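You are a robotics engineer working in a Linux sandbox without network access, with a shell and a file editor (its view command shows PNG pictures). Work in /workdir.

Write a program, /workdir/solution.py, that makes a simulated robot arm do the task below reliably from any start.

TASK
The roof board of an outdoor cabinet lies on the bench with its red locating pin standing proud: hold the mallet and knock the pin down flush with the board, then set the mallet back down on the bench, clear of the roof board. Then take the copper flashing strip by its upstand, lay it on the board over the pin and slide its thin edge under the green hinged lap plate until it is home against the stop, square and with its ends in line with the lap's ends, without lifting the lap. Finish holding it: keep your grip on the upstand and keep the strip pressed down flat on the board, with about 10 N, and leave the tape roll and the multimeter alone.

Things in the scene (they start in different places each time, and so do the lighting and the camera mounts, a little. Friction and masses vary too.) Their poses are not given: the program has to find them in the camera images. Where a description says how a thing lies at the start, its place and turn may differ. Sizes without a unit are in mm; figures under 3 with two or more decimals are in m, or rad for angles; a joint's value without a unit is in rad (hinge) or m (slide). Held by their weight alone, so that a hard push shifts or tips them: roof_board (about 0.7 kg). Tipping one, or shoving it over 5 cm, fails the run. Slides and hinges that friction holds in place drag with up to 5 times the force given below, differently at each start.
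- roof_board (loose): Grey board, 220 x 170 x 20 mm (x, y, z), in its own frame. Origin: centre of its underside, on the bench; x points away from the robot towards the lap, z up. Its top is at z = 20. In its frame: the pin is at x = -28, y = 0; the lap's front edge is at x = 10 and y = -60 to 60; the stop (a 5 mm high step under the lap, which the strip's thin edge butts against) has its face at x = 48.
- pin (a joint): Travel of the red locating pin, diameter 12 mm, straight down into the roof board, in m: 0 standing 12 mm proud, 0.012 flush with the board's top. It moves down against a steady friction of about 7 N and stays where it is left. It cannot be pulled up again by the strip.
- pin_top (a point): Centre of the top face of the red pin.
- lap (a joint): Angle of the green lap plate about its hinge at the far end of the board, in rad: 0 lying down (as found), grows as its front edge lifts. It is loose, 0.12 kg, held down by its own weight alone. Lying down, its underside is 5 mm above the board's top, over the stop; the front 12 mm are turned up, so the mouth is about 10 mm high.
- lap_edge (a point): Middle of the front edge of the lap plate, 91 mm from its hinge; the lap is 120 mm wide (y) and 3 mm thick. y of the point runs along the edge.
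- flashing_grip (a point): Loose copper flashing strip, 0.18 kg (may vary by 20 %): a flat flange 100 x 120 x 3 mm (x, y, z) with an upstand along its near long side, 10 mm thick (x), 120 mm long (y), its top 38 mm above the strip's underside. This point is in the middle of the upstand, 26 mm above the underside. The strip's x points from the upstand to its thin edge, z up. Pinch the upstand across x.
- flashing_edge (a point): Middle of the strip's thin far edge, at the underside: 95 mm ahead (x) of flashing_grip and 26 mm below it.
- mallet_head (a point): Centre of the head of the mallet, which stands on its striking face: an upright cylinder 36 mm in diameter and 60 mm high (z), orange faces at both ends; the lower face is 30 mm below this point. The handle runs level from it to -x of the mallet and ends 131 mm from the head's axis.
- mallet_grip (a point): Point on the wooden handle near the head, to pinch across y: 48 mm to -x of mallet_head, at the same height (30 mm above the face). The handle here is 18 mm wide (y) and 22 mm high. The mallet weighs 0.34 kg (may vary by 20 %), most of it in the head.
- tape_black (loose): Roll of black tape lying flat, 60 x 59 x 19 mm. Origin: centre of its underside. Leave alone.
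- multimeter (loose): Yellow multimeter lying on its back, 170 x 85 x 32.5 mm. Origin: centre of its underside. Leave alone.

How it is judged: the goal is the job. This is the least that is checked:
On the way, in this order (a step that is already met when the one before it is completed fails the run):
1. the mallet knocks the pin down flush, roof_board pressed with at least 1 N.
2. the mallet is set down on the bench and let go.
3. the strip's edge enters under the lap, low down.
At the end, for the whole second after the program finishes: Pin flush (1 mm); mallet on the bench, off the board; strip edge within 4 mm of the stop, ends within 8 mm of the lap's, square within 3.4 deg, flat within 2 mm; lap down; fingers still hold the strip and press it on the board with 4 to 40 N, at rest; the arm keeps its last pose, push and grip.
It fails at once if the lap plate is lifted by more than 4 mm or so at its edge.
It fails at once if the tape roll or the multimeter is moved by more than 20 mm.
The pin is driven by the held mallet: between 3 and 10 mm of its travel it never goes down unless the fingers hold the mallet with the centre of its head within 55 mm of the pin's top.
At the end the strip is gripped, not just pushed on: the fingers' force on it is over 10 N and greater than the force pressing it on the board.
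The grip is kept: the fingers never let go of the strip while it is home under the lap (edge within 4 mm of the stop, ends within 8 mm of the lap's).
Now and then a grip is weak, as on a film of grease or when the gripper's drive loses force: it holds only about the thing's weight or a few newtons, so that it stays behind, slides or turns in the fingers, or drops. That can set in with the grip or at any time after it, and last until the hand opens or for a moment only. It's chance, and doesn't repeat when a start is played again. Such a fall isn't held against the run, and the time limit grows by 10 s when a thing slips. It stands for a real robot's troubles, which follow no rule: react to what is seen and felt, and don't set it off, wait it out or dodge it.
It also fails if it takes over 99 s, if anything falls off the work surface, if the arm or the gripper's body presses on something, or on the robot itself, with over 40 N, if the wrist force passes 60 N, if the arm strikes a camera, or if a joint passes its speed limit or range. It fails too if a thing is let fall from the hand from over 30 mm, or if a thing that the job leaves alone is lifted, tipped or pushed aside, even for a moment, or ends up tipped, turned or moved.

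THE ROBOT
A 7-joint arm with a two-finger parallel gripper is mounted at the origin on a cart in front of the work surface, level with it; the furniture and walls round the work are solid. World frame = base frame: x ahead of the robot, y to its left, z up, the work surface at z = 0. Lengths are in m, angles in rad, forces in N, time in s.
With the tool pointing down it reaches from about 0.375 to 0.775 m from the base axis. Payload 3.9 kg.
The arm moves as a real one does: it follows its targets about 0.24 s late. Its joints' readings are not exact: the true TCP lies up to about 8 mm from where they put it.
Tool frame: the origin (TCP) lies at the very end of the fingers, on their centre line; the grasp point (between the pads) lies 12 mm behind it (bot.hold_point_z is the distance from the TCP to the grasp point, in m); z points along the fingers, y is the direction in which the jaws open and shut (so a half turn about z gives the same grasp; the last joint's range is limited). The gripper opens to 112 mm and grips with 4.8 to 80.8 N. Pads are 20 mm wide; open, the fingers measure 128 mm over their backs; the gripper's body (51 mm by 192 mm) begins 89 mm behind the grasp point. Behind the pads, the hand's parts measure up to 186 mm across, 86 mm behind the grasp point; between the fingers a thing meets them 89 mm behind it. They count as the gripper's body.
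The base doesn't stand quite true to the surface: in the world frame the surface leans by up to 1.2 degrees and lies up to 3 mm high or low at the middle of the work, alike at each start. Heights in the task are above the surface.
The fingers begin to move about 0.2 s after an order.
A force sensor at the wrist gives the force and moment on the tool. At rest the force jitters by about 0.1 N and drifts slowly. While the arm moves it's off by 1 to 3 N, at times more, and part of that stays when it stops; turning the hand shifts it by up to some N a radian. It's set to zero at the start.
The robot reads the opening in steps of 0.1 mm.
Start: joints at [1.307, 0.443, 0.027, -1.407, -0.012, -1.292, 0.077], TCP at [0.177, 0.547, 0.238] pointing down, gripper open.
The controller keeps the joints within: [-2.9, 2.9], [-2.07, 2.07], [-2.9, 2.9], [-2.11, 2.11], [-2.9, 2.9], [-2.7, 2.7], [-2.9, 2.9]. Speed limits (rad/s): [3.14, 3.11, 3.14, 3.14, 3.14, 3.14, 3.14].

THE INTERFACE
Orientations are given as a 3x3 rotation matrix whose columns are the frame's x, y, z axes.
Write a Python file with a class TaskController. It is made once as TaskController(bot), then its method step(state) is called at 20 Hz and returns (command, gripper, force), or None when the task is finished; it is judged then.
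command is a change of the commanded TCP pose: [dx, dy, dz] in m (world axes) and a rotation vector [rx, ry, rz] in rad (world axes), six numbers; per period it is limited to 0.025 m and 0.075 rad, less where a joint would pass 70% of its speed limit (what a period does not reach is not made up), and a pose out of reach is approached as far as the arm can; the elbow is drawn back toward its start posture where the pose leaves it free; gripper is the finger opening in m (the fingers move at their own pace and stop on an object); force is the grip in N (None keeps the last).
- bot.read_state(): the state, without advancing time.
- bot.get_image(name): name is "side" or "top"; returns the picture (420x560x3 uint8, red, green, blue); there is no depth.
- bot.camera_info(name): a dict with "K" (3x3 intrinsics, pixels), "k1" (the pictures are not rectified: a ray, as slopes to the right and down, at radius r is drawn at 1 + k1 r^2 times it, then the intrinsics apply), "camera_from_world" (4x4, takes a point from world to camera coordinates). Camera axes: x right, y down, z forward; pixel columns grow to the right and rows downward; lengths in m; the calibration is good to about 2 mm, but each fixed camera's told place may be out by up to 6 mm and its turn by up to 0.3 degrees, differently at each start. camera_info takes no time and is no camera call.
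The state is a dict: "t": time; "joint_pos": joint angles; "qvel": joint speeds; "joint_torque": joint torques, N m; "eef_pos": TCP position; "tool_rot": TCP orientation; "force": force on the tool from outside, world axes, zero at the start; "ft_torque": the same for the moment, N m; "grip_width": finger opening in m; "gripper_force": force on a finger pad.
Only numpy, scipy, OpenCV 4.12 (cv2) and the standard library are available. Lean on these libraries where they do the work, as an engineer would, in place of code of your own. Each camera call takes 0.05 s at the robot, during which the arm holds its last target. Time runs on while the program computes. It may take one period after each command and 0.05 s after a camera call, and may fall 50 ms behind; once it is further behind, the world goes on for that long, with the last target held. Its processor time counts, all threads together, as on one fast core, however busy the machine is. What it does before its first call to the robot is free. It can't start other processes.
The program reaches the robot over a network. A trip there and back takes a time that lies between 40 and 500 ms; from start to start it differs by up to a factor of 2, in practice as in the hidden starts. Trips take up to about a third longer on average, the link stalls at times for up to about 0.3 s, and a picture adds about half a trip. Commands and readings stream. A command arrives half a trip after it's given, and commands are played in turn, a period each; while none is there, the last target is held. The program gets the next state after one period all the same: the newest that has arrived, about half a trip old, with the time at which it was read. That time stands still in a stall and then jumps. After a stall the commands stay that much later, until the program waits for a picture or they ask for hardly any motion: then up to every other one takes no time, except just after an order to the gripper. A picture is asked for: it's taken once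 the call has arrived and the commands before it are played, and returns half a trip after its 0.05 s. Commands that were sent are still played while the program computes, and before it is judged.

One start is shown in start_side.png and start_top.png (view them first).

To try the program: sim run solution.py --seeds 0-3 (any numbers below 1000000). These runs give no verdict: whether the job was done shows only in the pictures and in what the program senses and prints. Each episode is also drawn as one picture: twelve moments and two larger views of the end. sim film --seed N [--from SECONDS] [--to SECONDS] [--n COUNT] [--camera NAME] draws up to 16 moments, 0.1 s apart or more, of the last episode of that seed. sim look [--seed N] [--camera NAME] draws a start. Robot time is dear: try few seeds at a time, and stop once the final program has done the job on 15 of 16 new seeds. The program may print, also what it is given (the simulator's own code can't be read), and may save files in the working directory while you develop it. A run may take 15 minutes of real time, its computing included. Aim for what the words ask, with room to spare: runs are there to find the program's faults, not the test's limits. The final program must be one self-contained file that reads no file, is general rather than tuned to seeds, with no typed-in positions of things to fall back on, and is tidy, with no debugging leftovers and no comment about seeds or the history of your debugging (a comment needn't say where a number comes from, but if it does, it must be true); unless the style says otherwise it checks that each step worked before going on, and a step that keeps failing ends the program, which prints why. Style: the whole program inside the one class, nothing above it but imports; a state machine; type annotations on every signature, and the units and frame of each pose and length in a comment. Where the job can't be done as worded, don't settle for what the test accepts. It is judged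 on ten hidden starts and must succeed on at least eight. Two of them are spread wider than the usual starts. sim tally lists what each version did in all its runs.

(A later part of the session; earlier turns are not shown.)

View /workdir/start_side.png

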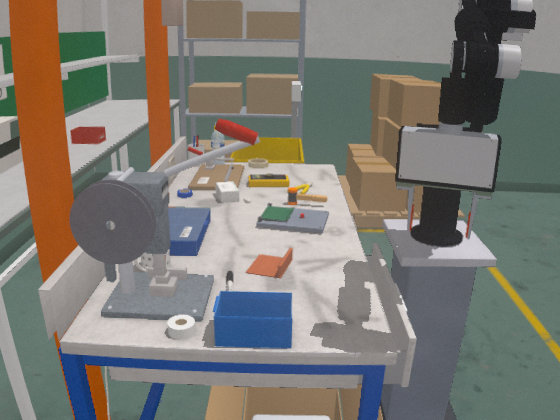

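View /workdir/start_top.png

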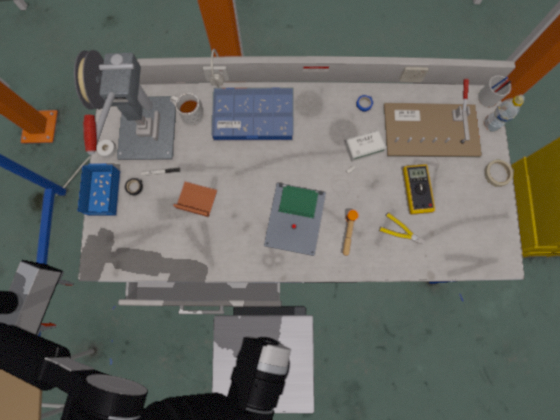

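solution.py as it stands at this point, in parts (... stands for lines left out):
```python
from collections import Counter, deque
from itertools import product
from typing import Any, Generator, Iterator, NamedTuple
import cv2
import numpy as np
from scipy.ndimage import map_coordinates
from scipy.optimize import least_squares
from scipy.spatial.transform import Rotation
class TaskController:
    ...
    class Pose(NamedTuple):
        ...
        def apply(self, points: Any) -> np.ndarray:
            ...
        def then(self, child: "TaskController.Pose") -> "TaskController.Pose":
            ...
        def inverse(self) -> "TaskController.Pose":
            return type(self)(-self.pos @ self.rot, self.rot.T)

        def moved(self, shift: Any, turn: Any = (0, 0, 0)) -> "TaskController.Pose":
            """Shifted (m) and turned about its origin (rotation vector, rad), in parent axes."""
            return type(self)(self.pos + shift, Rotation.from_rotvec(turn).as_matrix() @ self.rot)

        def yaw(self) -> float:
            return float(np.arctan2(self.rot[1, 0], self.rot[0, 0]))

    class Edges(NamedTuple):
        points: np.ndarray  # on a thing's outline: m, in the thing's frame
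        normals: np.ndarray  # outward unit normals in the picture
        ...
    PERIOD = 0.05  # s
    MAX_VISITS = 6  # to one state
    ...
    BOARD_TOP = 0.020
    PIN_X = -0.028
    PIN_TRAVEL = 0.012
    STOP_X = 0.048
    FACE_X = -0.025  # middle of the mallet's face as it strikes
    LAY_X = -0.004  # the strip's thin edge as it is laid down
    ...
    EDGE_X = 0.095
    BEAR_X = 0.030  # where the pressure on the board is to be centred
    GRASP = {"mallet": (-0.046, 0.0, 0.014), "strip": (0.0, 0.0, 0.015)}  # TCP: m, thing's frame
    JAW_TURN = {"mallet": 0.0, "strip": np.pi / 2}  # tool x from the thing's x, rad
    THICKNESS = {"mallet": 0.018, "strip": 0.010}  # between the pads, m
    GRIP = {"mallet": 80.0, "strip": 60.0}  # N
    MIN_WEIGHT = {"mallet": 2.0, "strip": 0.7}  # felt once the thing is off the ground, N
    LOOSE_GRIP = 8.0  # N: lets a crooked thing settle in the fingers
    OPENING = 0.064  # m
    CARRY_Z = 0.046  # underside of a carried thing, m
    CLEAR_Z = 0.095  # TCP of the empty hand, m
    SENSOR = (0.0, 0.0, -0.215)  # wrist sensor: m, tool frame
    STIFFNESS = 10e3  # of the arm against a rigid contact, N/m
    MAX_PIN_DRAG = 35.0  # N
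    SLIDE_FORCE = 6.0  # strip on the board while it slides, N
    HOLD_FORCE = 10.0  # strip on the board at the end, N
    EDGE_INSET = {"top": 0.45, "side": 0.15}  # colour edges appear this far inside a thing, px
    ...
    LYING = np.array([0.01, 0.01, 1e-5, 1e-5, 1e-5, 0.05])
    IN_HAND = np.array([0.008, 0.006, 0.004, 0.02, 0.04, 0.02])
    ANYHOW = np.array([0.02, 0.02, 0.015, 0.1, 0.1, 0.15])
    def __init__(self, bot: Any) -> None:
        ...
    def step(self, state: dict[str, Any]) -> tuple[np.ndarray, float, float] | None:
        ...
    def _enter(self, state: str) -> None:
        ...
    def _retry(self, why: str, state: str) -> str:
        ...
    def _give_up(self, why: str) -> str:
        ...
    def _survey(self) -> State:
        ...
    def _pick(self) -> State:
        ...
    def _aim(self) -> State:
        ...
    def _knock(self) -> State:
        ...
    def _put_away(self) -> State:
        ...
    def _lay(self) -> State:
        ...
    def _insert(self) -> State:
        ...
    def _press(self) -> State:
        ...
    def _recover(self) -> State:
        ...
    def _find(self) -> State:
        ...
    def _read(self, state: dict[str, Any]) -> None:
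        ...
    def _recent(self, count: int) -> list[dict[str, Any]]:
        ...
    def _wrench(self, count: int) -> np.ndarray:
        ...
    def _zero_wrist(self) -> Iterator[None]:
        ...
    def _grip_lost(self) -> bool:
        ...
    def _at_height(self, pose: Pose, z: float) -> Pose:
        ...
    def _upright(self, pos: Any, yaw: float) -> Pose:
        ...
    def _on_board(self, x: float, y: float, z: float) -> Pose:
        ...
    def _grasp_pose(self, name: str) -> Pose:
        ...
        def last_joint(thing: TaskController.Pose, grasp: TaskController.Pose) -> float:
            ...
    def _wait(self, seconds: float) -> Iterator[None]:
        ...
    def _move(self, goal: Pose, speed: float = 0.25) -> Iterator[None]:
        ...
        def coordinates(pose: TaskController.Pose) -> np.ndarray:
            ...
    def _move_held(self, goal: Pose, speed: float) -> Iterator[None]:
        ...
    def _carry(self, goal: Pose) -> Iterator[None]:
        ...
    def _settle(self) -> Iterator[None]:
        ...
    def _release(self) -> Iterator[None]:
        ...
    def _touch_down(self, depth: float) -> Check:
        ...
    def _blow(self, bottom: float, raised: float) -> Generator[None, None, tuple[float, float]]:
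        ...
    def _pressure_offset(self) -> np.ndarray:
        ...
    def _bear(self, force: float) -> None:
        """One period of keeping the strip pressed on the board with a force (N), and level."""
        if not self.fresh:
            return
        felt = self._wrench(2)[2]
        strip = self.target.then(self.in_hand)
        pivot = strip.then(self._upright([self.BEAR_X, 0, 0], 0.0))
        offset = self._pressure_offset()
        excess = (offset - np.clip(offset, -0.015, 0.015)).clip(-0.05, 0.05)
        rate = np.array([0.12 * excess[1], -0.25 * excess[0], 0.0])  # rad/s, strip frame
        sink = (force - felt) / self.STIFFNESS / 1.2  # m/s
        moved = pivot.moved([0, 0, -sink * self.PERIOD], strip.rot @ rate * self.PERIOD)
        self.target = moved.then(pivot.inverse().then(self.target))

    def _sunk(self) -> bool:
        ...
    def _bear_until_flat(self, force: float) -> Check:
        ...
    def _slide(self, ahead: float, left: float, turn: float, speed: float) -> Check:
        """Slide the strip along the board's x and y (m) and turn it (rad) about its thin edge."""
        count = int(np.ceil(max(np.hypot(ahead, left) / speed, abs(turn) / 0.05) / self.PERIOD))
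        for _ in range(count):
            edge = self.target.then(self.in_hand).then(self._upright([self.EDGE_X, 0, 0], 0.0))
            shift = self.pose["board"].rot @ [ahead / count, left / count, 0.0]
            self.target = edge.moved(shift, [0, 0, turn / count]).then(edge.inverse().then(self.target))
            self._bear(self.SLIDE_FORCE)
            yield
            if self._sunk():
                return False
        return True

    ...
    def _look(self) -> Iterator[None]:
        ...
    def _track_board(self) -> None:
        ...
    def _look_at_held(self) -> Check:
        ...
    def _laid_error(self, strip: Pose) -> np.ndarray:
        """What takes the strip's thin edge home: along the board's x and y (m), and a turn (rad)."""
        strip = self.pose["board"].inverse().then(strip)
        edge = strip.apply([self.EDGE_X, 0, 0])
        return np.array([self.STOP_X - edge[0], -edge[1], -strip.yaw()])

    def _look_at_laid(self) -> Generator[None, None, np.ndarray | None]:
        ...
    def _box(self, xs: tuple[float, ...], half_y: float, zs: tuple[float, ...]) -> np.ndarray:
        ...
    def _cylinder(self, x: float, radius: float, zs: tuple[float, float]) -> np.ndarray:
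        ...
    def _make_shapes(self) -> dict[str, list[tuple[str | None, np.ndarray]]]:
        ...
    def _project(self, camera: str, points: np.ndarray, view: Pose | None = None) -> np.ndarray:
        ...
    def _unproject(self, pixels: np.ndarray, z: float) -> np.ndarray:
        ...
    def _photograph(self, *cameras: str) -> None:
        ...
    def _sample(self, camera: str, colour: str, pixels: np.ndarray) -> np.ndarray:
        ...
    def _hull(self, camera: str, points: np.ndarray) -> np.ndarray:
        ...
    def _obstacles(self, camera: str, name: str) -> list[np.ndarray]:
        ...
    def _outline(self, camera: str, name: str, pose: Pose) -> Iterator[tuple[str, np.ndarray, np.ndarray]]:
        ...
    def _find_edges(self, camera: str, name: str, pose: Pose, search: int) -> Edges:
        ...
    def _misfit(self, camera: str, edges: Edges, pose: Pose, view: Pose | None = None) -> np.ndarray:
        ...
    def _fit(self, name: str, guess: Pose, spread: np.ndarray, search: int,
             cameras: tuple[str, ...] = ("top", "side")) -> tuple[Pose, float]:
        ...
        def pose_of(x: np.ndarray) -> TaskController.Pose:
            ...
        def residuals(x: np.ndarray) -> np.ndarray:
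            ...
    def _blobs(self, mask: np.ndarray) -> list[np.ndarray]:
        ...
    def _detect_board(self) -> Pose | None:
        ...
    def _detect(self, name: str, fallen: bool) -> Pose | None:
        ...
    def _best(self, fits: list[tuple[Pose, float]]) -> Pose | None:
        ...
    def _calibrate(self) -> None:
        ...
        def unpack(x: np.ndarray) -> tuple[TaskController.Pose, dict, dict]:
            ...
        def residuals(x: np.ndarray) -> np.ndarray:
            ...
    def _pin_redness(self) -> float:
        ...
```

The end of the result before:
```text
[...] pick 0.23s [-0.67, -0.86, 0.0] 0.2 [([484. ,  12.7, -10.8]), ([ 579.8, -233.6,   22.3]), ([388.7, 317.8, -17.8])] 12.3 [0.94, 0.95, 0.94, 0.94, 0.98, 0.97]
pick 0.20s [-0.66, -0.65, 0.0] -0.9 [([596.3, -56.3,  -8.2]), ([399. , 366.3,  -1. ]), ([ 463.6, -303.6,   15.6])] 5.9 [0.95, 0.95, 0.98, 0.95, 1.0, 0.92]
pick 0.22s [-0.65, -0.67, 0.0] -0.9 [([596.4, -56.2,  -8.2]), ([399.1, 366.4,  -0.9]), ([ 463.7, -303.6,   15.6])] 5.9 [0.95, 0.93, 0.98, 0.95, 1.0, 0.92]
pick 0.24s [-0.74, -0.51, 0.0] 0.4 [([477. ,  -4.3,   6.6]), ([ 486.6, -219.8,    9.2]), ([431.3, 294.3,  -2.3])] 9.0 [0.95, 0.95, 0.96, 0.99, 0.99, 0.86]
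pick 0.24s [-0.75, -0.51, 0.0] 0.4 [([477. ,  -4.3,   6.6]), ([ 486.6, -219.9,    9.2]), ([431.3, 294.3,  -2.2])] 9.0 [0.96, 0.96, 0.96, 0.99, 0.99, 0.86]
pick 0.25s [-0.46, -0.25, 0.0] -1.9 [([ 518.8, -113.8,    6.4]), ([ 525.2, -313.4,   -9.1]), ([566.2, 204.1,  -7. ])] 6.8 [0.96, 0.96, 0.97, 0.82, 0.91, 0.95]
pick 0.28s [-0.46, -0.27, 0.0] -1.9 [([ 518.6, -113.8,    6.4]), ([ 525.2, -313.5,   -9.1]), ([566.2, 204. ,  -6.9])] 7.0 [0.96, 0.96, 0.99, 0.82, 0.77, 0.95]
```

```bash
cd /workdir; cat > dev/w.py <<'E'
import sys,pickle,json,os,numpy as np
sys.path.insert(0,'/workdir');sys.dont_write_bytecode=True
import solution
from scipy.spatial.transform import Rotation as Ro
np.set_printoptions(precision=1,suppress=True,linewidth=200)
FAULT=json.load(open('/workdir/dev/fault.json')) if os.path.exists('/workdir/dev/fault.json') else None
class B:
    def __init__(s,b): s.b=b;s.last={}
    def camera_info(s,c): return s.b.camera_info(c)
    def get_image(s,c): s.last[c]=s.b.get_image(c);return s.last[c]
class TaskController(solution.TaskController):
    def __init__(s,bot):
        s.B=B(bot);super().__init__(s.B);s.log=[];s.fits=[];s.t0=0;s.weak=0;s.line=[]
    def step(s,st):
        r=super().step(st)
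        s.log.append(dict(t=st['t'],tag=s.state,thing=s.thing,p=s.target.pos,eef_pos=s.tool.pos,force=s._wrench(1)[:3],ft_torque=s._wrench(1)[3:],grip_width=st['grip_width'],gripper_force=st['gripper_force'],q=st['joint_pos'],cop=s._pressure_offset(),tilt=np.degrees(s.target.then(s.in_hand).rot[2,:2])))
        if FAULT and r is not None and 'mallet' in s.pose:
            f=FAULT[int(s.mallet_place.pos[0]*1e3/20)%len(FAULT)]
            if s.weak==0 and s.state==f[0] and s.thing==f[1] and st['t']>s.t0+f[2]: s.weak=1;print('  INJECT',f,'%.1f'%st['t'])
            if s.weak==1 and r[1]>.03: s.weak=2
            if s.weak==1:
                s.weakn=getattr(s,'weakn',0)+1
                r=(r[0],r[1] if len(f)<4 else (f[3] if s.weakn<14 else r[1]),4.8)
        if r is None:
            n='r%d_%d'%(s.mallet_place.pos[0]*1e3,abs(s.mallet_place.pos[1])*1e3);print(' '.join(s.line));print('LOG',n,'q7 %.2f'%max(abs(l['q'][6]) for l in s.log))
            pickle.dump((s.log,s.fits),open('/workdir/data/%s.pkl'%n,'wb'))
        return r
    def _enter(s,n):
        s.t0=s.readings[-1]['t'];s.line.append('%s@%.0f'%(n,s.t0));super()._enter(n)
    def _fit(s,name,guess,spread,search,cameras=('top','side')):
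        p,sh=super()._fit(name,guess,spread,search,cameras)
        if s.state!='survey':
            s.fits.append(dict(name=name,state=s.state,t=s.readings[-1]['t'],guess=tuple(guess),pose=tuple(p),spread=spread,search=search,ims=dict(s.B.last),view={k:tuple(v) for k,v in s.view.items()},lens=s.lens,tool=tuple(s.tool),width=s.readings[-1]['width'],board=tuple(s.pose['board']),bz=s.bearing_z,share=sh))
            d=(p.pos-guess.pos)*1e3
            if name!='board' or abs(d).max()>1.2 or sh<.6: print('  %.1f %s %s'%(s.readings[-1]['t'],s.state,name),d,np.degrees(Ro.from_matrix(p.rot@guess.rot.T).as_rotvec()),'%.2f'%sh)
        return p,sh
    def _blow(s,b,r):
        z,f=yield from super()._blow(b,r);print('  blow cmd %.1f reached %.1f F %.1f'%((r-.012-b)*1e3,(r-.012-z)*1e3,f));return z,f
    def _touch_down(s,d):
        z=s.tool.pos[2];r=yield from super()._touch_down(d);print('  touch after %.1f'%((z-s.tool.pos[2])*1e3));return r
    def _pin_redness(s):
        r=super()._pin_redness();print('  red %.1f'%r);return r
    def _look_at_laid(s):
        e=yield from super()._look_at_laid()
        if e is not None: print('     err',e*[1e3,1e3,57.3],'F',s._wrench(4)[:3],'cop',s._pressure_offset()*1e3,'tilt',np.degrees(s.target.then(s.grasp).rot[2,:2]))
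        return e
E
sim run dev/w.py --seeds 0-1
```

```text
seed 0: stopped at 50.33 s: the program stopped with an error, or used up its computing time (50.33 s, 0.21 s of it while the program computed)
  peaks (forces smoothed over 0.04 s; joint_speed as a share of its limit): {'wrist_N': 44.59, 'joint_speed': 0.29}
  printed:
    Traceback (most recent call last):
    ValueError: expected 6 finite numbers
      red 11.6
      12.9 aim mallet [-4.4 -3.6 -2.6] [0.1 0.7 0.2] 0.77
      touch after 5.1
      blow cmd 4.5 reached 2.1 F 7.7
      blow cmd 8.5 reached 6.4 F 7.5
      blow cmd 12.5 reached 10.5 F 8.0
      blow cmd 15.4 reached 12.4 F 15.6
      24.9 knock mallet [-0.  -2.2 -0.8] [0.2 0.7 0.2] 0.72
      red 0.0
      27.8 put_away mallet [ 6.9 -1.6  2.3] [-0.3  0.8 -0.4] 0.98
      touch after 6.3
      43.9 lay strip [-0.4 -5.9 -2.2] [-0.1  0.2  0.1] 0.97
      touch after 6.4
seed 1: stopped at 42.76 s: the program stopped with an error, or used up its computing time (42.76 s, 0.19 s of it while the program computed)
  peaks (forces smoothed over 0.04 s; joint_speed as a share of its limit): {'wrist_N': 28.66, 'joint_speed': 0.21}
  printed:
    Traceback (most recent call last):
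      File "/workdir/dev/w.py", line 15, in step
        r=super().step(st)
      File "/workdir/solution.py", line 141, in step
        turn = Rotation.from_matrix(self.sent.rot @ last.rot.T).as_rotvec()
               ~~~~~~~~~~~~~~~~~~~~^^^^^^^^^^^^^^^^^^^^^^^^^^^^
      File "scipy/spatial/transform/_rotation.pyx", line 1143, in scipy.spatial.transform._rotation.Rotation.from_matrix
    ValueError: Non-positive determinant (left-handed or null coordinate frame) in rotation matrix 0: [[ 6.5e+13 -5.2e+12  2.9e+12]
     [-5.2e+12  4.2e+11 -2.3e+11]
     [ 2.9e+12 -2.3e+11  1.3e+11]].
      red 14.6
      9.3 aim mallet [-1.9  2.4  0.2] [-0.5 -0.   0.1] 0.88
      touch after 4.5
      blow cmd 4.5 reached 2.0 F 11.6
      blow cmd 8.5 reached 5.7 F 11.8
      blow cmd 12.5 reached 9.8 F 11.6
      blow cmd 16.1 reached 12.8 F 30.6
      19.9 knock mallet [-0.3 -1.5 -0.5] [-0.5 -0.2  0.4] 0.85
      red 0.0
      22.5 put_away mallet [ 3.5 -1.3 -0.2] [-0.  -0.7  0.8] 0.96
      touch after 6.0
      37.4 lay strip [-3.3 -4.7 -1.8] [-0.2  0.1 -0.5] 1.00
      touch after 7.0
seed 0 drawn, picture: /workdir/pics/film_19_0.png
seed 1 drawn, picture: /workdir/pics/film_19_1.png
2 run
```

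```bash
cd /workdir; python3 - <<'E'
s=open('solution.py').read()
s=s.replace('''        def yaw(self)''','''        def swung(self, pivot: np.ndarray, turn: Any) -> "TaskController.Pose":
            """Turned about a point (m) by a rotation vector (rad), in parent axes."""
            arm = self.pos - pivot
            return self.moved(Rotation.from_rotvec(turn).apply(arm) - arm, turn)

        def yaw(self)''')
s=s.replace('''        pivot = strip.then(self._upright([self.BEAR_X, 0, 0], 0.0))
''','')
s=s.replace('''        moved = pivot.moved([0, 0, -sink * self.PERIOD], strip.rot @ rate * self.PERIOD)
        self.target = moved.then(pivot.inverse().then(self.target))
''','''        levelled = self.target.swung(strip.apply([self.BEAR_X, 0, 0]), strip.rot @ rate * self.PERIOD)
        self.target = levelled.moved([0, 0, -sink * self.PERIOD])
''')
s=s.replace('''.then(self._upright([self.EDGE_X, 0, 0], 0.0))
''','''.apply([self.EDGE_X, 0, 0])
''')
s=s.replace('''edge.moved(shift, [0, 0, turn / count]).then(edge.inverse().then(self.target))''','''self.target.swung(edge, [0, 0, turn / count]).moved(shift)''')
open('solution.py','w').write(s)
E
sim run dev/w.py --seeds 0-1
```

```text
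seed 0: ran (98.34 s, 0.3 s of it while the program computed)
  peaks (forces smoothed over 0.04 s; joint_speed as a share of its limit): {'wrist_N': 44.59, 'joint_speed': 0.29}
  printed:
      red 11.6
      12.9 aim mallet [-4.4 -3.6 -2.6] [0.1 0.7 0.2] 0.77
      touch after 5.1
      blow cmd 4.5 reached 2.1 F 7.7
      blow cmd 8.5 reached 6.4 F 7.5
      blow cmd 12.5 reached 10.5 F 8.0
      blow cmd 15.4 reached 12.4 F 15.6
      24.9 knock mallet [-0.  -2.2 -0.8] [0.2 0.7 0.2] 0.72
      red 0.0
      27.8 put_away mallet [ 6.9 -1.6  2.3] [-0.3  0.8 -0.4] 0.98
      touch after 6.3
      43.9 lay strip [-0.4 -5.9 -2.2] [-0.1  0.2  0.1] 0.97
      touch after 6.4
    56.5 s, lay (strip): it does not bear flat on the board; next: recover
      60.5 find strip [  6.6 -14.5   6.8] [-3.5 -0.1 -0. ] 0.55
      60.5 find strip [-3.1 -0.8  9.9] [ 0.1 -0.7  0.6] 0.64
      60.5 find strip [  6.3 -14.7   1.2] [-4.4  1.5 -0.3] 0.76
      60.5 find strip [-2.5 -1.8  8.4] [ 0.2 -0.9  0.4] 1.00
      68.1 lay strip [-0.6 -0.1 -0.1] [ 0.2  0.3 -0.7] 1.00
      touch after 6.8
      78.8 insert strip [-0.6 -0.1 -0. ] [-0.   0.  -0.4] 1.00
         err [53.2  1.2  0.4] F [1.1 1.  6.5] cop [13.2 23.3] tilt [0.8 0.4]
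      80.7 insert strip [-0.1 -0.7  0. ] [ 0. -0. -1.] 0.85
         err [43.3  1.6  1. ] F [-0.9  0.9  6.6] cop [5.9 6.2] tilt [0.8 0.4]
      84.0 insert board [17.4 -2.5  0. ] [ 0.  -0.   0.3] 0.88
      84.0 insert strip [0.1 0.1 0. ] [ 0.  -0.  -0.2] 1.00
         err [24.5  1.2  0.6] F [-3.3  0.6 -0.7] cop [-35.8 -15.7] tilt [0.7 0.4]
      96.6 press board [ 2.2 -0.4 -0. ] [0.  0.  0.4] 0.88
      96.6 press strip [-0.3  0.2 -0. ] [-0.   0.   0.1] 1.00
         err [-0.5 -0.1  0.3] F [-0.5  0.2 10.8] cop [-7.1  7.3] tilt [0.7 0.3]
    Done: -0.5 mm from the stop, -0.1 mm off line, 0.3 deg off square, pressed with 10.3 N.
    pick@1 aim@10 knock@14 put_away@25 pick@33 lay@41 recover@57 find@57 pick@60 lay@66 insert@78 press@90 done@97
    LOG r474_151 q7 1.83
seed 1: stopped at 109.01 s: out of time (109.01 s, 0.37 s of it while the program computed)
  peaks (forces smoothed over 0.04 s; joint_speed as a share of its limit): {'wrist_N': 27.03, 'joint_speed': 0.31}
  printed:
      red 14.6
      9.3 aim mallet [-1.9  2.5  0.1] [-0.5 -0.   0.1] 0.89
      touch after 4.5
      blow cmd 4.5 reached 2.0 F 11.7
      blow cmd 8.5 reached 5.7 F 11.8
      blow cmd 12.5 reached 10.0 F 11.8
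      blow cmd 15.9 reached 12.8 F 28.9
      19.9 knock mallet [-0.4 -1.7 -0.5] [-0.5 -0.2  0.4] 0.86
      red 0.0
      22.5 put_away mallet [ 3.5 -1.3 -0.1] [-0.1 -0.6  0.8] 0.93
      touch after 6.0
      37.4 lay strip [-3.3 -4.8 -1.8] [-0.4  0.3 -0.5] 1.00
      touch after 6.8
      46.2 insert strip [-0.4  1.9 -0. ] [-0.   0.  -0.6] 1.00
         err [51.6 -1.   0.6] F [ 0.5 -0.8  5.2] cop [-14.3  10.3] tilt [0.6 0. ]
      47.7 insert strip [-1.1  0.6 -0. ] [-0.   0.  -0.6] 1.00
         err [45.1 -0.1  0.6] F [-0.6 -0.1  0.9] cop [33.5  5.7] tilt [0.6 0. ]
      51.0 insert strip [ 0.6 -0.  -0. ] [-0.  0.  0.] 1.00
         err [ 6.8 -0.2 -0.2] F [-1.5 -0.5  5.5] cop [ 3.6 14.5] tilt [0.7 0.1]
    61.1 s, press (strip): it does not bear flat on the board; next: recover
      66.8 find board [ 2.1  0.2 -0. ] [0. 0. 0.] 0.94
      66.8 find strip [ 10.6 -10.7   9.5] [-5.2 -1.2 -0.4] 0.27
      66.8 find strip [-2.1 -1.9 10.6] [ 0.3 -0.8  0. ] 0.69
      66.8 find strip [ 11.1 -10.9   1.2] [-5.  -1.4 -0.1] 0.62
      66.8 find strip [-1.3 -1.4  9.6] [ 0.3 -0.5 -0.1] 0.99
      74.0 lay strip [-3.5 -1.1 -0.9] [-0.2  0.2 -0.4] 0.99
      touch after 6.2
    85.0 s, lay (strip): it does not bear flat on the board; next: recover
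      89.3 find strip [ 10.4 -12.    9.7] [-5.3 -1.  -0.4] 0.28
      89.3 find strip [-2.1 -2.9 10.4] [ 0.3 -0.6 -0.1] 0.69
      89.3 find strip [ 10.7 -12.2   1.3] [-4.9 -1.2 -0.1] 0.64
      89.3 find strip [-1.2 -2.6  9.6] [ 0.3 -0.5 -0.1] 0.97
      96.4 lay strip [-3.7 -1.4 -0.4] [-0.2  0.5 -0.9] 1.00
      touch after 5.6
    107.5 s, lay (strip): it does not bear flat on the board; next: recover
seed 0 drawn, picture: /workdir/pics/film_21_0.png
seed 1 drawn, picture: /workdir/pics/film_21_1.png
2 run
```

```bash
cd /workdir; cat > dev/lg2.py <<'E'
import sys,pickle,numpy as np
np.set_printoptions(precision=1,suppress=True,linewidth=220,floatmode='fixed')
log,ims=pickle.load(open('data/%s.pkl'%sys.argv[1],'rb'))
for l in [l for l in log if float(sys.argv[2])<l['t']<float(sys.argv[3])][::int(sys.argv[4])]:
    print(l['tag'],'%.2f'%l['t'],l['p']*1e3,(l['eef_pos']-l['p'])*1e3,'F',l['force'],'cop',l['cop']*1e3,'%.2f %.2f'%tuple(l['tilt']),'%.1f %.0f'%(l['grip_width']*1e3,l['gripper_force']))
E
python3 dev/lg2.py r474_151 46 57 5;python3 dev/lg2.py r474_151 78 98 4
```

```text
lay 46.07 [489.4 -34.6  40.2] [-0.3  0.3  1.7] F [ 0.1  0.4 -0.2] cop [ -1.5 -24.3] 0.00 0.00 9.7 60
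lay 46.36 [489.4 -34.6  39.0] [-0.4  0.3  2.4] F [ 0.1  0.3 -0.0] cop [ -4.0 -21.9] 0.00 0.00 9.7 60
lay 46.53 [489.4 -34.6  38.0] [-0.2  0.3  3.0] F [-0.0  0.0  0.0] cop [ -7.3 -26.3] 0.00 0.00 9.7 60
lay 46.86 [489.4 -34.6  37.3] [0.2 0.3 3.0] F [0.4 0.3 0.3] cop [ -9.2 -12.1] 0.00 0.00 9.7 60
lay 47.06 [489.4 -34.6  36.9] [0.5 0.3 3.0] F [0.1 0.4 0.0] cop [ -7.0 -29.1] 0.00 0.00 9.7 60
lay 47.36 [489.4 -34.6  36.4] [0.7 0.4 3.0] F [0.2 0.3 0.0] cop [-13.6 -30.6] 0.00 0.00 9.7 60
lay 47.58 [489.4 -34.6  36.1] [0.8 0.4 3.0] F [0.1 0.3 0.3] cop [ -5.4 -25.8] 0.00 0.00 9.7 60
lay 47.85 [489.4 -34.6  35.2] [0.4 0.3 2.7] F [0.4 0.1 0.1] cop [-16.2 -23.9] 0.00 0.00 9.7 60
lay 48.10 [489.4 -34.6  34.0] [0.2 0.3 3.0] F [ 0.5  0.2 -0.0] cop [-35.6 -26.5] 0.00 0.00 9.7 60
lay 48.36 [489.4 -34.6  33.4] [0.3 0.3 3.0] F [0.0 0.1 1.9] cop [-13.5   7.6] 0.00 0.00 9.7 60
lay 48.58 [489.4 -34.6  34.8] [0.6 0.2 0.8] F [-0.7  0.2  5.2] cop [44.5 50.1] 0.06 0.03 9.7 60
lay 48.83 [489.4 -34.7  34.9] [0.6 0.2 0.3] F [-2.2  0.6 13.1] cop [10.9 28.4] 0.09 0.08 9.7 60
lay 49.11 [489.4 -34.7  35.1] [0.8 0.2 0.0] F [-3.1  0.8 18.1] cop [ 1.0 26.2] 0.09 0.10 9.7 60
lay 49.35 [489.4 -34.7  35.5] [ 0.8  0.2 -0.4] F [-5.9  3.0 31.9] cop [-11.5  14.9] 0.09 0.10 9.7 60
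lay 49.53 [489.4 -34.7  36.0] [ 0.8  0.1 -0.9] F [-7.3  3.4 39.3] cop [-16.0  13.4] 0.09 0.10 9.7 60
lay 49.83 [489.4 -34.7  36.7] [ 1.0  0.1 -1.7] F [-7.6  3.8 45.7] cop [-18.3  11.1] 0.08 0.10 9.7 60
lay 50.06 [489.4 -34.7  37.4] [ 1.1  0.0 -2.4] F [-7.1  3.3 40.1] cop [-16.6  11.9] 0.08 0.10 9.7 60
lay 50.34 [489.4 -34.7  38.0] [ 1.2 -0.0 -2.9] F [-3.7  1.9 26.6] cop [-14.9  15.7] 0.07 0.10 9.7 60
lay 50.61 [489.4 -34.7  38.4] [ 1.2 -0.0 -3.3] F [-2.0  1.1 19.3] cop [-6.4 20.3] 0.07 0.11 9.7 60
lay 50.73 [489.4 -34.7  38.5] [ 1.2 -0.0 -3.4] F [-1.5  0.8 16.0] cop [ 0.7 23.5] 0.07 0.12 9.7 60
lay 51.10 [489.4 -34.7  38.7] [ 1.2  0.0 -3.5] F [-0.2  0.4  9.9] cop [14.2 31.5] 0.07 0.14 9.7 60
lay 51.35 [489.4 -34.7  38.7] [ 1.2  0.0 -3.5] F [0.3 0.2 7.9] cop [23.6 40.2] 0.09 0.19 9.7 60
lay 51.57 [489.4 -34.7  38.7] [ 1.3  0.1 -3.5] F [0.4 0.4 6.7] cop [38.0 39.5] 0.14 0.22 9.7 60
lay 51.83 [489.3 -34.7  38.7] [ 0.4  0.2 -2.7] F [ 0.6 -0.1  2.9] cop [48.8 56.1] 0.25 0.27 9.7 60
lay 52.03 [489.3 -34.7  38.6] [-0.8  0.3 -0.8] F [ 0.2  0.2 -0.1] cop [-3.1 -3.9] 0.29 0.28 9.7 60
lay 52.34 [489.3 -34.7  38.4] [-0.8  0.3  0.7] F [ 0.1  0.1 -0.3] cop [ -2.8 -15.7] 0.29 0.28 9.7 60
lay 52.58 [489.3 -34.7  38.3] [-0.8  0.4  0.9] F [ 0.2 -0.1 -0.1] cop [-10.6   5.4] 0.29 0.28 9.7 60
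lay 52.84 [489.3 -34.7  38.2] [-0.1  0.4  0.9] F [ 0.4  0.4 -0.1] cop [-30.7 -32.1] 0.26 0.27 9.7 60
lay 53.12 [489.3 -34.7  38.1] [0.1 0.3 0.9] F [0.2 0.3 0.0] cop [-13.8 -16.0] 0.24 0.26 9.7 60
lay 53.35 [489.3 -34.7  38.0] [0.1 0.3 1.0] F [ 0.4  0.5 -0.1] cop [-19.0 -26.3] 0.22 0.25 9.7 60
lay 53.61 [489.3 -34.7  37.8] [0.2 0.3 1.1] F [0.2 0.2 0.0] cop [-15.4 -17.0] 0.20 0.24 9.7 60
lay 53.85 [489.4 -34.7  37.7] [0.2 0.3 1.2] F [ 0.4  0.2 -0.0] cop [-18.1 -19.8] 0.18 0.23 9.7 60
lay 54.04 [489.4 -34.7  37.6] [0.2 0.3 1.3] F [0.2 0.0 0.0] cop [-6.7 -8.4] 0.18 0.23 9.7 60
lay 54.35 [489.4 -34.7  37.5] [0.3 0.3 1.4] F [0.2 0.1 0.1] cop [-17.0 -17.4] 0.17 0.22 9.7 60
lay 54.61 [489.4 -34.7  37.4] [0.3 0.3 1.5] F [0.2 0.2 0.1] cop [-21.3 -29.1] 0.16 0.21 9.7 60
lay 54.85 [489.4 -34.7  37.2] [0.4 0.3 1.6] F [ 0.2 -0.1  0.1] cop [-12.2 -15.2] 0.15 0.20 9.7 60
lay 55.06 [489.4 -34.7  37.1] [0.4 0.3 1.7] F [-0.1  0.2  0.1] cop [ -0.6 -12.7] 0.14 0.19 9.7 60
lay 55.34 [489.4 -34.7  37.0] [-0.1  0.3  0.7] F [ 0.4 -0.0  0.1] cop [-14.4 -12.0] 0.14 0.19 9.7 60
lay 55.61 [489.4 -34.7  36.9] [-0.4  0.3  0.7] F [ 0.4  0.5 -0.3] cop [-22.1 -26.6] 0.11 0.18 9.7 60
lay 55.86 [489.4 -34.7  36.8] [-0.0  0.3  0.9] F [0.1 0.3 0.1] cop [-15.9 -25.7] 0.10 0.16 9.7 60
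lay 56.11 [489.4 -34.7  36.6] [0.2 0.3 0.9] F [ 0.2  0.4 -0.2] cop [ -4.8 -20.5] 0.10 0.14 9.7 60
lay 56.33 [489.4 -34.7  36.5] [0.2 0.3 0.9] F [ 0.2  0.2 -0.2] cop [-12.3 -11.5] 0.10 0.14 9.7 60
recover 56.59 [489.4 -34.7  37.4] [ 0.2  0.3 -0.0] F [0.5 0.1 0.1] cop [-27.9  -9.5] 0.10 0.14 9.7 60
recover 56.85 [489.4 -34.7  37.4] [ 0.2  0.3 -0.1] F [ 0.2  0.1 -0.0] cop [-14.1 -15.1] 0.10 0.14 9.7 60
insert 78.80 [490.4 -40.8  36.8] [-1.5  0.1 -3.5] F [1.2 1.0 6.3] cop [13.2 23.3] 0.33 0.25 9.7 60
insert 78.88 [493.7 -41.2  36.8] [-4.8  0.5 -3.5] F [1.0 0.9 6.5] cop [18.7 21.5] 0.33 0.25 9.7 60
insert 79.15 [497.0 -41.6  36.8] [-8.1  0.9 -3.5] F [1.0 0.9 6.4] cop [20.3 20.6] 0.34 0.26 9.7 60
insert 79.42 [498.7 -41.8  36.8] [-9.8  1.1 -3.5] F [0.9 0.8 6.6] cop [15.6 21.7] 0.35 0.26 9.7 60
insert 79.61 [498.7 -41.8  36.8] [-9.7  1.1 -3.5] F [-3.1  1.8 16.0] cop [ 6.3 11.0] 0.35 0.26 9.7 60
insert 80.78 [501.3 -42.3  36.7] [-2.5  0.8  0.7] F [ 0.2  0.0 -0.2] cop [-12.6 -11.7] 0.00 0.08 9.7 60
insert 80.97 [504.7 -43.0  36.6] [-5.9  1.5  0.8] F [ 0.0  0.3 -0.1] cop [ -9.6 -19.8] 0.00 0.08 9.7 60
insert 81.16 [508.2 -43.7  36.5] [-8.7  2.1  0.9] F [-0.2  0.2 -0.2] cop [ -5.6 -11.1] 0.00 0.07 9.7 60
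insert 81.33 [511.7 -44.3  36.4] [-9.9  2.2  0.9] F [-0.2  0.2  0.0] cop [ -1.8 -21.9] 0.00 0.07 9.7 60
insert 81.55 [515.2 -45.0  36.3] [-10.0   2.3   0.9] F [ 0.1  0.2 -0.0] cop [  4.5 -13.5] 0.00 0.07 9.7 60
insert 81.67 [518.6 -45.7  36.3] [-11.7   2.6   0.9] F [-0.4  0.1  0.4] cop [ 8.4 -9.6] 0.00 0.07 9.7 60
insert 81.97 [522.1 -46.3  36.2] [-10.4   2.4   0.9] F [-0.3 -0.0 -0.5] cop [-16.4  -3.1] -0.00 0.06 9.7 60
insert 82.13 [525.6 -47.0  36.0] [-11.5   2.5   0.8] F [-0.7 -0.0 -1.4] cop [-7.8 31.3] -0.00 0.08 9.7 60
insert 82.34 [529.1 -47.7  35.9] [-12.4   2.6   0.6] F [-3.2  0.8 -0.8] cop [-38.3 -32.0] -0.04 0.07 9.7 60
insert 82.58 [532.6 -48.3  35.9] [-11.0   2.4   0.8] F [-3.1  0.1 -1.1] cop [-34.0  28.2] -0.09 0.07 9.7 60
insert 82.78 [534.3 -48.7  35.8] [-9.0  2.0  0.8] F [-3.3  0.1 -1.0] cop [-44.5   0.2] -0.13 0.07 9.7 60
insert 82.98 [534.3 -48.7  35.8] [-5.3  1.3  0.8] F [-3.1  0.5 -1.0] cop [-41.6  -2.7] -0.13 0.07 9.7 60
insert 84.08 [534.3 -48.5  35.8] [0.1 0.1 0.7] F [-3.6  0.7  0.0] cop [-18.8 -22.9] -0.03 0.07 9.7 60
insert 84.27 [535.1 -48.5  35.7] [-0.7  0.2  0.8] F [-3.6  0.7  0.0] cop [-28.1 -23.8] -0.07 0.06 9.7 60
insert 84.47 [536.1 -48.7  35.6] [-1.6  0.3  0.8] F [-3.3  0.3  0.1] cop [-21.4 -19.2] -0.11 0.05 9.7 60
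insert 84.69 [537.1 -48.9  35.5] [-1.9  0.6  1.2] F [-2.7  0.3 -1.0] cop [-15.8 -27.0] -0.12 0.04 9.7 60
insert 84.88 [538.1 -49.1  35.4] [-2.1  0.8  1.0] F [-0.6  0.2 -0.8] cop [-15.6 -14.7] -0.15 0.03 9.7 60
insert 85.07 [539.1 -49.2  35.3] [-1.6  0.9  1.1] F [ 0.6 -0.0 -0.7] cop [-46.7  -5.2] -0.23 0.03 9.7 60
insert 85.28 [540.1 -49.4  35.3] [-2.4  0.9  0.9] F [ 0.1 -0.3 -0.7] cop [-26.7  -1.6] -0.29 0.03 9.7 60
insert 85.46 [541.1 -49.6  35.2] [-2.6  0.9  1.0] F [ 0.3  0.1 -0.1] cop [-22.2  -9.0] -0.31 0.03 9.7 60
insert 85.66 [542.0 -49.8  35.1] [-2.8  0.9  1.0] F [ 0.2 -0.2 -0.3] cop [-17.2  -2.4] -0.32 0.03 9.7 60
insert 85.88 [543.0 -50.0  35.0] [-2.8  0.9  0.9] F [ 0.1 -0.0 -0.2] cop [-19.3  -8.3] -0.32 0.03 9.7 60
insert 86.08 [544.0 -50.2  34.9] [-2.8  0.9  0.9] F [ 0.3  0.1 -0.3] cop [-24.3 -15.9] -0.35 0.03 9.7 60
insert 86.14 [545.0 -50.4  34.8] [-3.5  1.0  0.9] F [ 0.3  0.2 -0.4] cop [-17.9 -19.8] -0.35 0.03 9.7 60
insert 86.49 [546.0 -50.5  34.8] [-2.8  0.9  0.8] F [0.5 0.0 0.1] cop [-24.6 -11.1] -0.36 0.03 9.7 60
insert 86.66 [547.0 -50.7  34.7] [-3.4  1.0  0.9] F [ 0.3  0.2 -0.0] cop [-28.3 -15.9] -0.41 0.03 9.7 60
insert 86.88 [548.0 -50.9  34.6] [-3.6  1.0  0.9] F [ 0.1  0.3 -0.0] cop [ -1.8 -22.9] -0.42 0.02 9.7 60
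insert 87.07 [548.9 -51.1  34.5] [-3.7  1.0  1.0] F [0.3 0.1 0.0] cop [-18.5  -9.2] -0.42 0.02 9.7 60
insert 87.29 [549.9 -51.3  34.4] [-3.6  1.0  1.0] F [ 0.4  0.4 -0.2] cop [-13.0 -35.4] -0.42 0.01 9.7 60
insert 87.49 [550.9 -51.4  34.3] [-3.6  1.0  1.0] F [-0.3 -0.0 -0.1] cop [14.5 -7.6] -0.43 0.00 9.7 60
insert 87.67 [551.9 -51.6  34.2] [-3.7  1.0  1.0] F [ 0.2 -0.1 -0.1] cop [-15.3   6.7] -0.42 0.00 9.7 60
insert 87.88 [552.9 -51.8  34.1] [-3.7  1.0  1.0] F [ 0.2 -0.1  0.0] cop [-12.4  -0.7] -0.43 0.00 9.7 60
insert 88.07 [553.9 -52.0  34.0] [-3.7  1.0  1.0] F [ 0.6 -0.1 -0.2] cop [-9.6 -7.8] -0.43 0.00 9.7 60
insert 88.24 [554.9 -52.2  33.9] [-3.9  1.1  1.0] F [ 0.4  0.0 -0.1] cop [-24.8 -16.5] -0.47 0.00 9.7 60
insert 88.49 [555.8 -52.4  33.8] [-3.6  1.0  1.0] F [0.3 0.1 0.3] cop [-14.9  -8.8] -0.48 0.00 9.7 60
insert 88.62 [556.8 -52.5  33.7] [-3.9  1.1  1.1] F [0.1 0.1 0.1] cop [ 10.7 -18.5] -0.48 -0.00 9.7 60
insert 88.89 [557.8 -52.7  33.6] [-3.5  1.0  1.1] F [-0.2  0.1  1.0] cop [11.1 13.9] -0.48 -0.00 9.7 60
insert 89.07 [558.8 -52.9  33.5] [-3.6  1.0  1.1] F [-0.2  0.2  1.8] cop [21.4  2.2] -0.45 -0.00 9.7 60
insert 89.24 [559.7 -53.1  33.4] [-3.7  1.0  1.1] F [-0.4  0.1  2.6] cop [49.5  0.8] -0.38 -0.00 9.7 60
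insert 89.48 [560.7 -53.3  33.4] [-3.5  1.0  1.1] F [-0.5  0.5  3.3] cop [48.0 -5.9] -0.31 -0.00 9.7 60
press 89.66 [561.4 -53.4  33.2] [-3.3  1.0  1.1] F [-0.4  0.5  3.5] cop [44.8 -6.3] -0.20 -0.00 9.7 60
press 89.88 [561.4 -53.4  33.1] [-2.2  0.7  1.2] F [-0.3  0.0  4.3] cop [42.0 -3.3] -0.11 -0.00 9.7 60
press 90.08 [561.4 -53.4  33.0] [-1.2  0.5  1.2] F [-0.7  0.4  4.6] cop [53.6 -1.4] -0.01 -0.00 9.7 60
press 90.29 [561.3 -53.4  32.8] [-0.8  0.4  1.3] F [-0.9  0.5  6.2] cop [39.0  1.9] 0.08 -0.00 9.7 60
press 90.42 [561.3 -53.4  32.8] [-0.7  0.4  1.3] F [-0.9  1.2  6.0] cop [42.3 -1.6] 0.13 -0.00 9.7 60
press 90.68 [561.3 -53.4  32.7] [0.3 0.3 1.4] F [-4.0  1.7  7.5] cop [18.8  1.6] 0.19 -0.00 9.7 60
press 90.90 [561.3 -53.4  32.6] [0.4 0.3 1.4] F [-6.4  2.6 12.2] cop [6.3 2.7] 0.19 -0.00 9.7 60
press 91.04 [561.3 -53.4  32.8] [0.4 0.3 1.3] F [-7.8  3.5 21.1] cop [-11.6   0.8] 0.19 -0.00 9.7 60
press 91.29 [561.3 -53.4  33.0] [0.4 0.3 1.0] F [-9.4  4.8 31.6] cop [-18.9  -0.3] 0.18 -0.00 9.7 60
press 91.49 [561.3 -53.4  33.4] [0.3 0.3 0.6] F [-9.7  4.8 33.7] cop [-20.5   0.0] 0.17 -0.00 9.7 60
press 91.62 [561.3 -53.4  33.8] [0.3 0.3 0.2] F [-9.9  4.8 33.8] cop [-19.3   0.4] 0.15 -0.00 9.7 60
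press 91.82 [561.3 -53.4  34.2] [ 0.3  0.3 -0.2] F [-9.8  4.8 34.1] cop [-20.8   0.4] 0.14 -0.00 9.7 60
press 92.09 [561.3 -53.4  34.6] [ 0.3  0.3 -0.6] F [-10.1   4.8  33.9] cop [-19.3  -0.6] 0.12 -0.00 9.7 60
press 92.13 [561.3 -53.4  34.8] [ 0.3  0.3 -0.8] F [-9.8  4.6 34.0] cop [-19.5   1.1] 0.12 -0.00 9.7 60
press 92.41 [561.3 -53.4  35.0] [ 0.3  0.3 -1.0] F [-9.8  4.8 33.9] cop [-20.4   0.7] 0.11 -0.00 9.7 60
press 92.67 [561.3 -53.4  35.1] [ 0.3  0.3 -1.1] F [-9.8  4.7 33.8] cop [-20.2   0.4] 0.10 -0.00 9.7 60
press 92.88 [561.3 -53.4  35.5] [ 0.3  0.3 -1.5] F [-9.7  4.9 34.1] cop [-20.4  -0.3] 0.09 -0.00 9.7 60
press 93.08 [561.3 -53.4  35.9] [ 0.3  0.3 -1.9] F [-9.7  4.7 34.0] cop [-20.5   0.1] 0.08 -0.00 9.7 60
press 93.22 [561.3 -53.4  36.2] [ 0.3  0.3 -2.2] F [-9.9  4.9 33.7] cop [-20.2  -0.8] 0.06 -0.00 9.7 60
press 93.47 [561.3 -53.4  36.6] [ 0.3  0.3 -2.6] F [-9.3  4.8 33.3] cop [-19.5   0.0] 0.05 -0.00 9.7 60
press 93.68 [561.3 -53.4  37.0] [ 0.3  0.3 -3.0] F [-7.5  5.9 31.1] cop [-20.2  -0.4] 0.03 -0.00 9.7 60
press 93.89 [561.3 -53.4  37.3] [ 0.3  0.3 -3.3] F [-5.9  3.4 23.2] cop [-18.6   0.6] 0.02 -0.00 9.7 60
press 94.08 [561.3 -53.4  37.5] [ 0.3  0.3 -3.5] F [-5.2  3.1 22.2] cop [-18.0   1.4] 0.01 -0.00 9.7 60
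press 94.30 [561.3 -53.4  37.7] [ 0.3  0.3 -3.7] F [-4.2  2.6 21.2] cop [-18.1   2.3] 0.01 -0.00 9.7 60
press 94.48 [561.3 -53.4  37.9] [ 0.3  0.3 -3.8] F [-3.4  2.3 20.5] cop [-17.6   2.3] -0.00 -0.00 9.7 60
press 94.69 [561.4 -53.4  38.0] [ 0.3  0.3 -4.0] F [-2.5  1.9 19.5] cop [-17.7   2.5] -0.01 -0.00 9.7 60
press 94.88 [561.4 -53.4  38.2] [ 0.3  0.3 -4.1] F [-1.3  1.5 16.2] cop [-16.6   1.7] -0.01 -0.00 9.7 60
press 95.08 [561.4 -53.4  38.2] [ 0.3  0.3 -4.2] F [-1.1  0.7 11.4] cop [-9.4  3.7] -0.01 -0.00 9.7 60
press 95.27 [561.4 -53.4  38.2] [ 0.3  0.3 -4.2] F [-0.4  0.3 10.6] cop [-8.9  2.7] -0.01 -0.00 9.7 60
press 95.42 [561.4 -53.4  38.2] [ 0.3  0.3 -4.2] F [-0.4  0.2 10.7] cop [-11.0   9.9] -0.01 -0.00 9.7 60
press 95.69 [561.4 -53.4  38.2] [ 0.3  0.3 -4.2] F [-0.5  0.2 11.0] cop [-7.5  6.8] -0.01 -0.00 9.7 60
press 96.72 [561.4 -53.4  38.2] [ 0.2  0.3 -4.2] F [-0.2  0.1 10.3] cop [-5.5  6.4] 0.14 0.14 9.7 60
```

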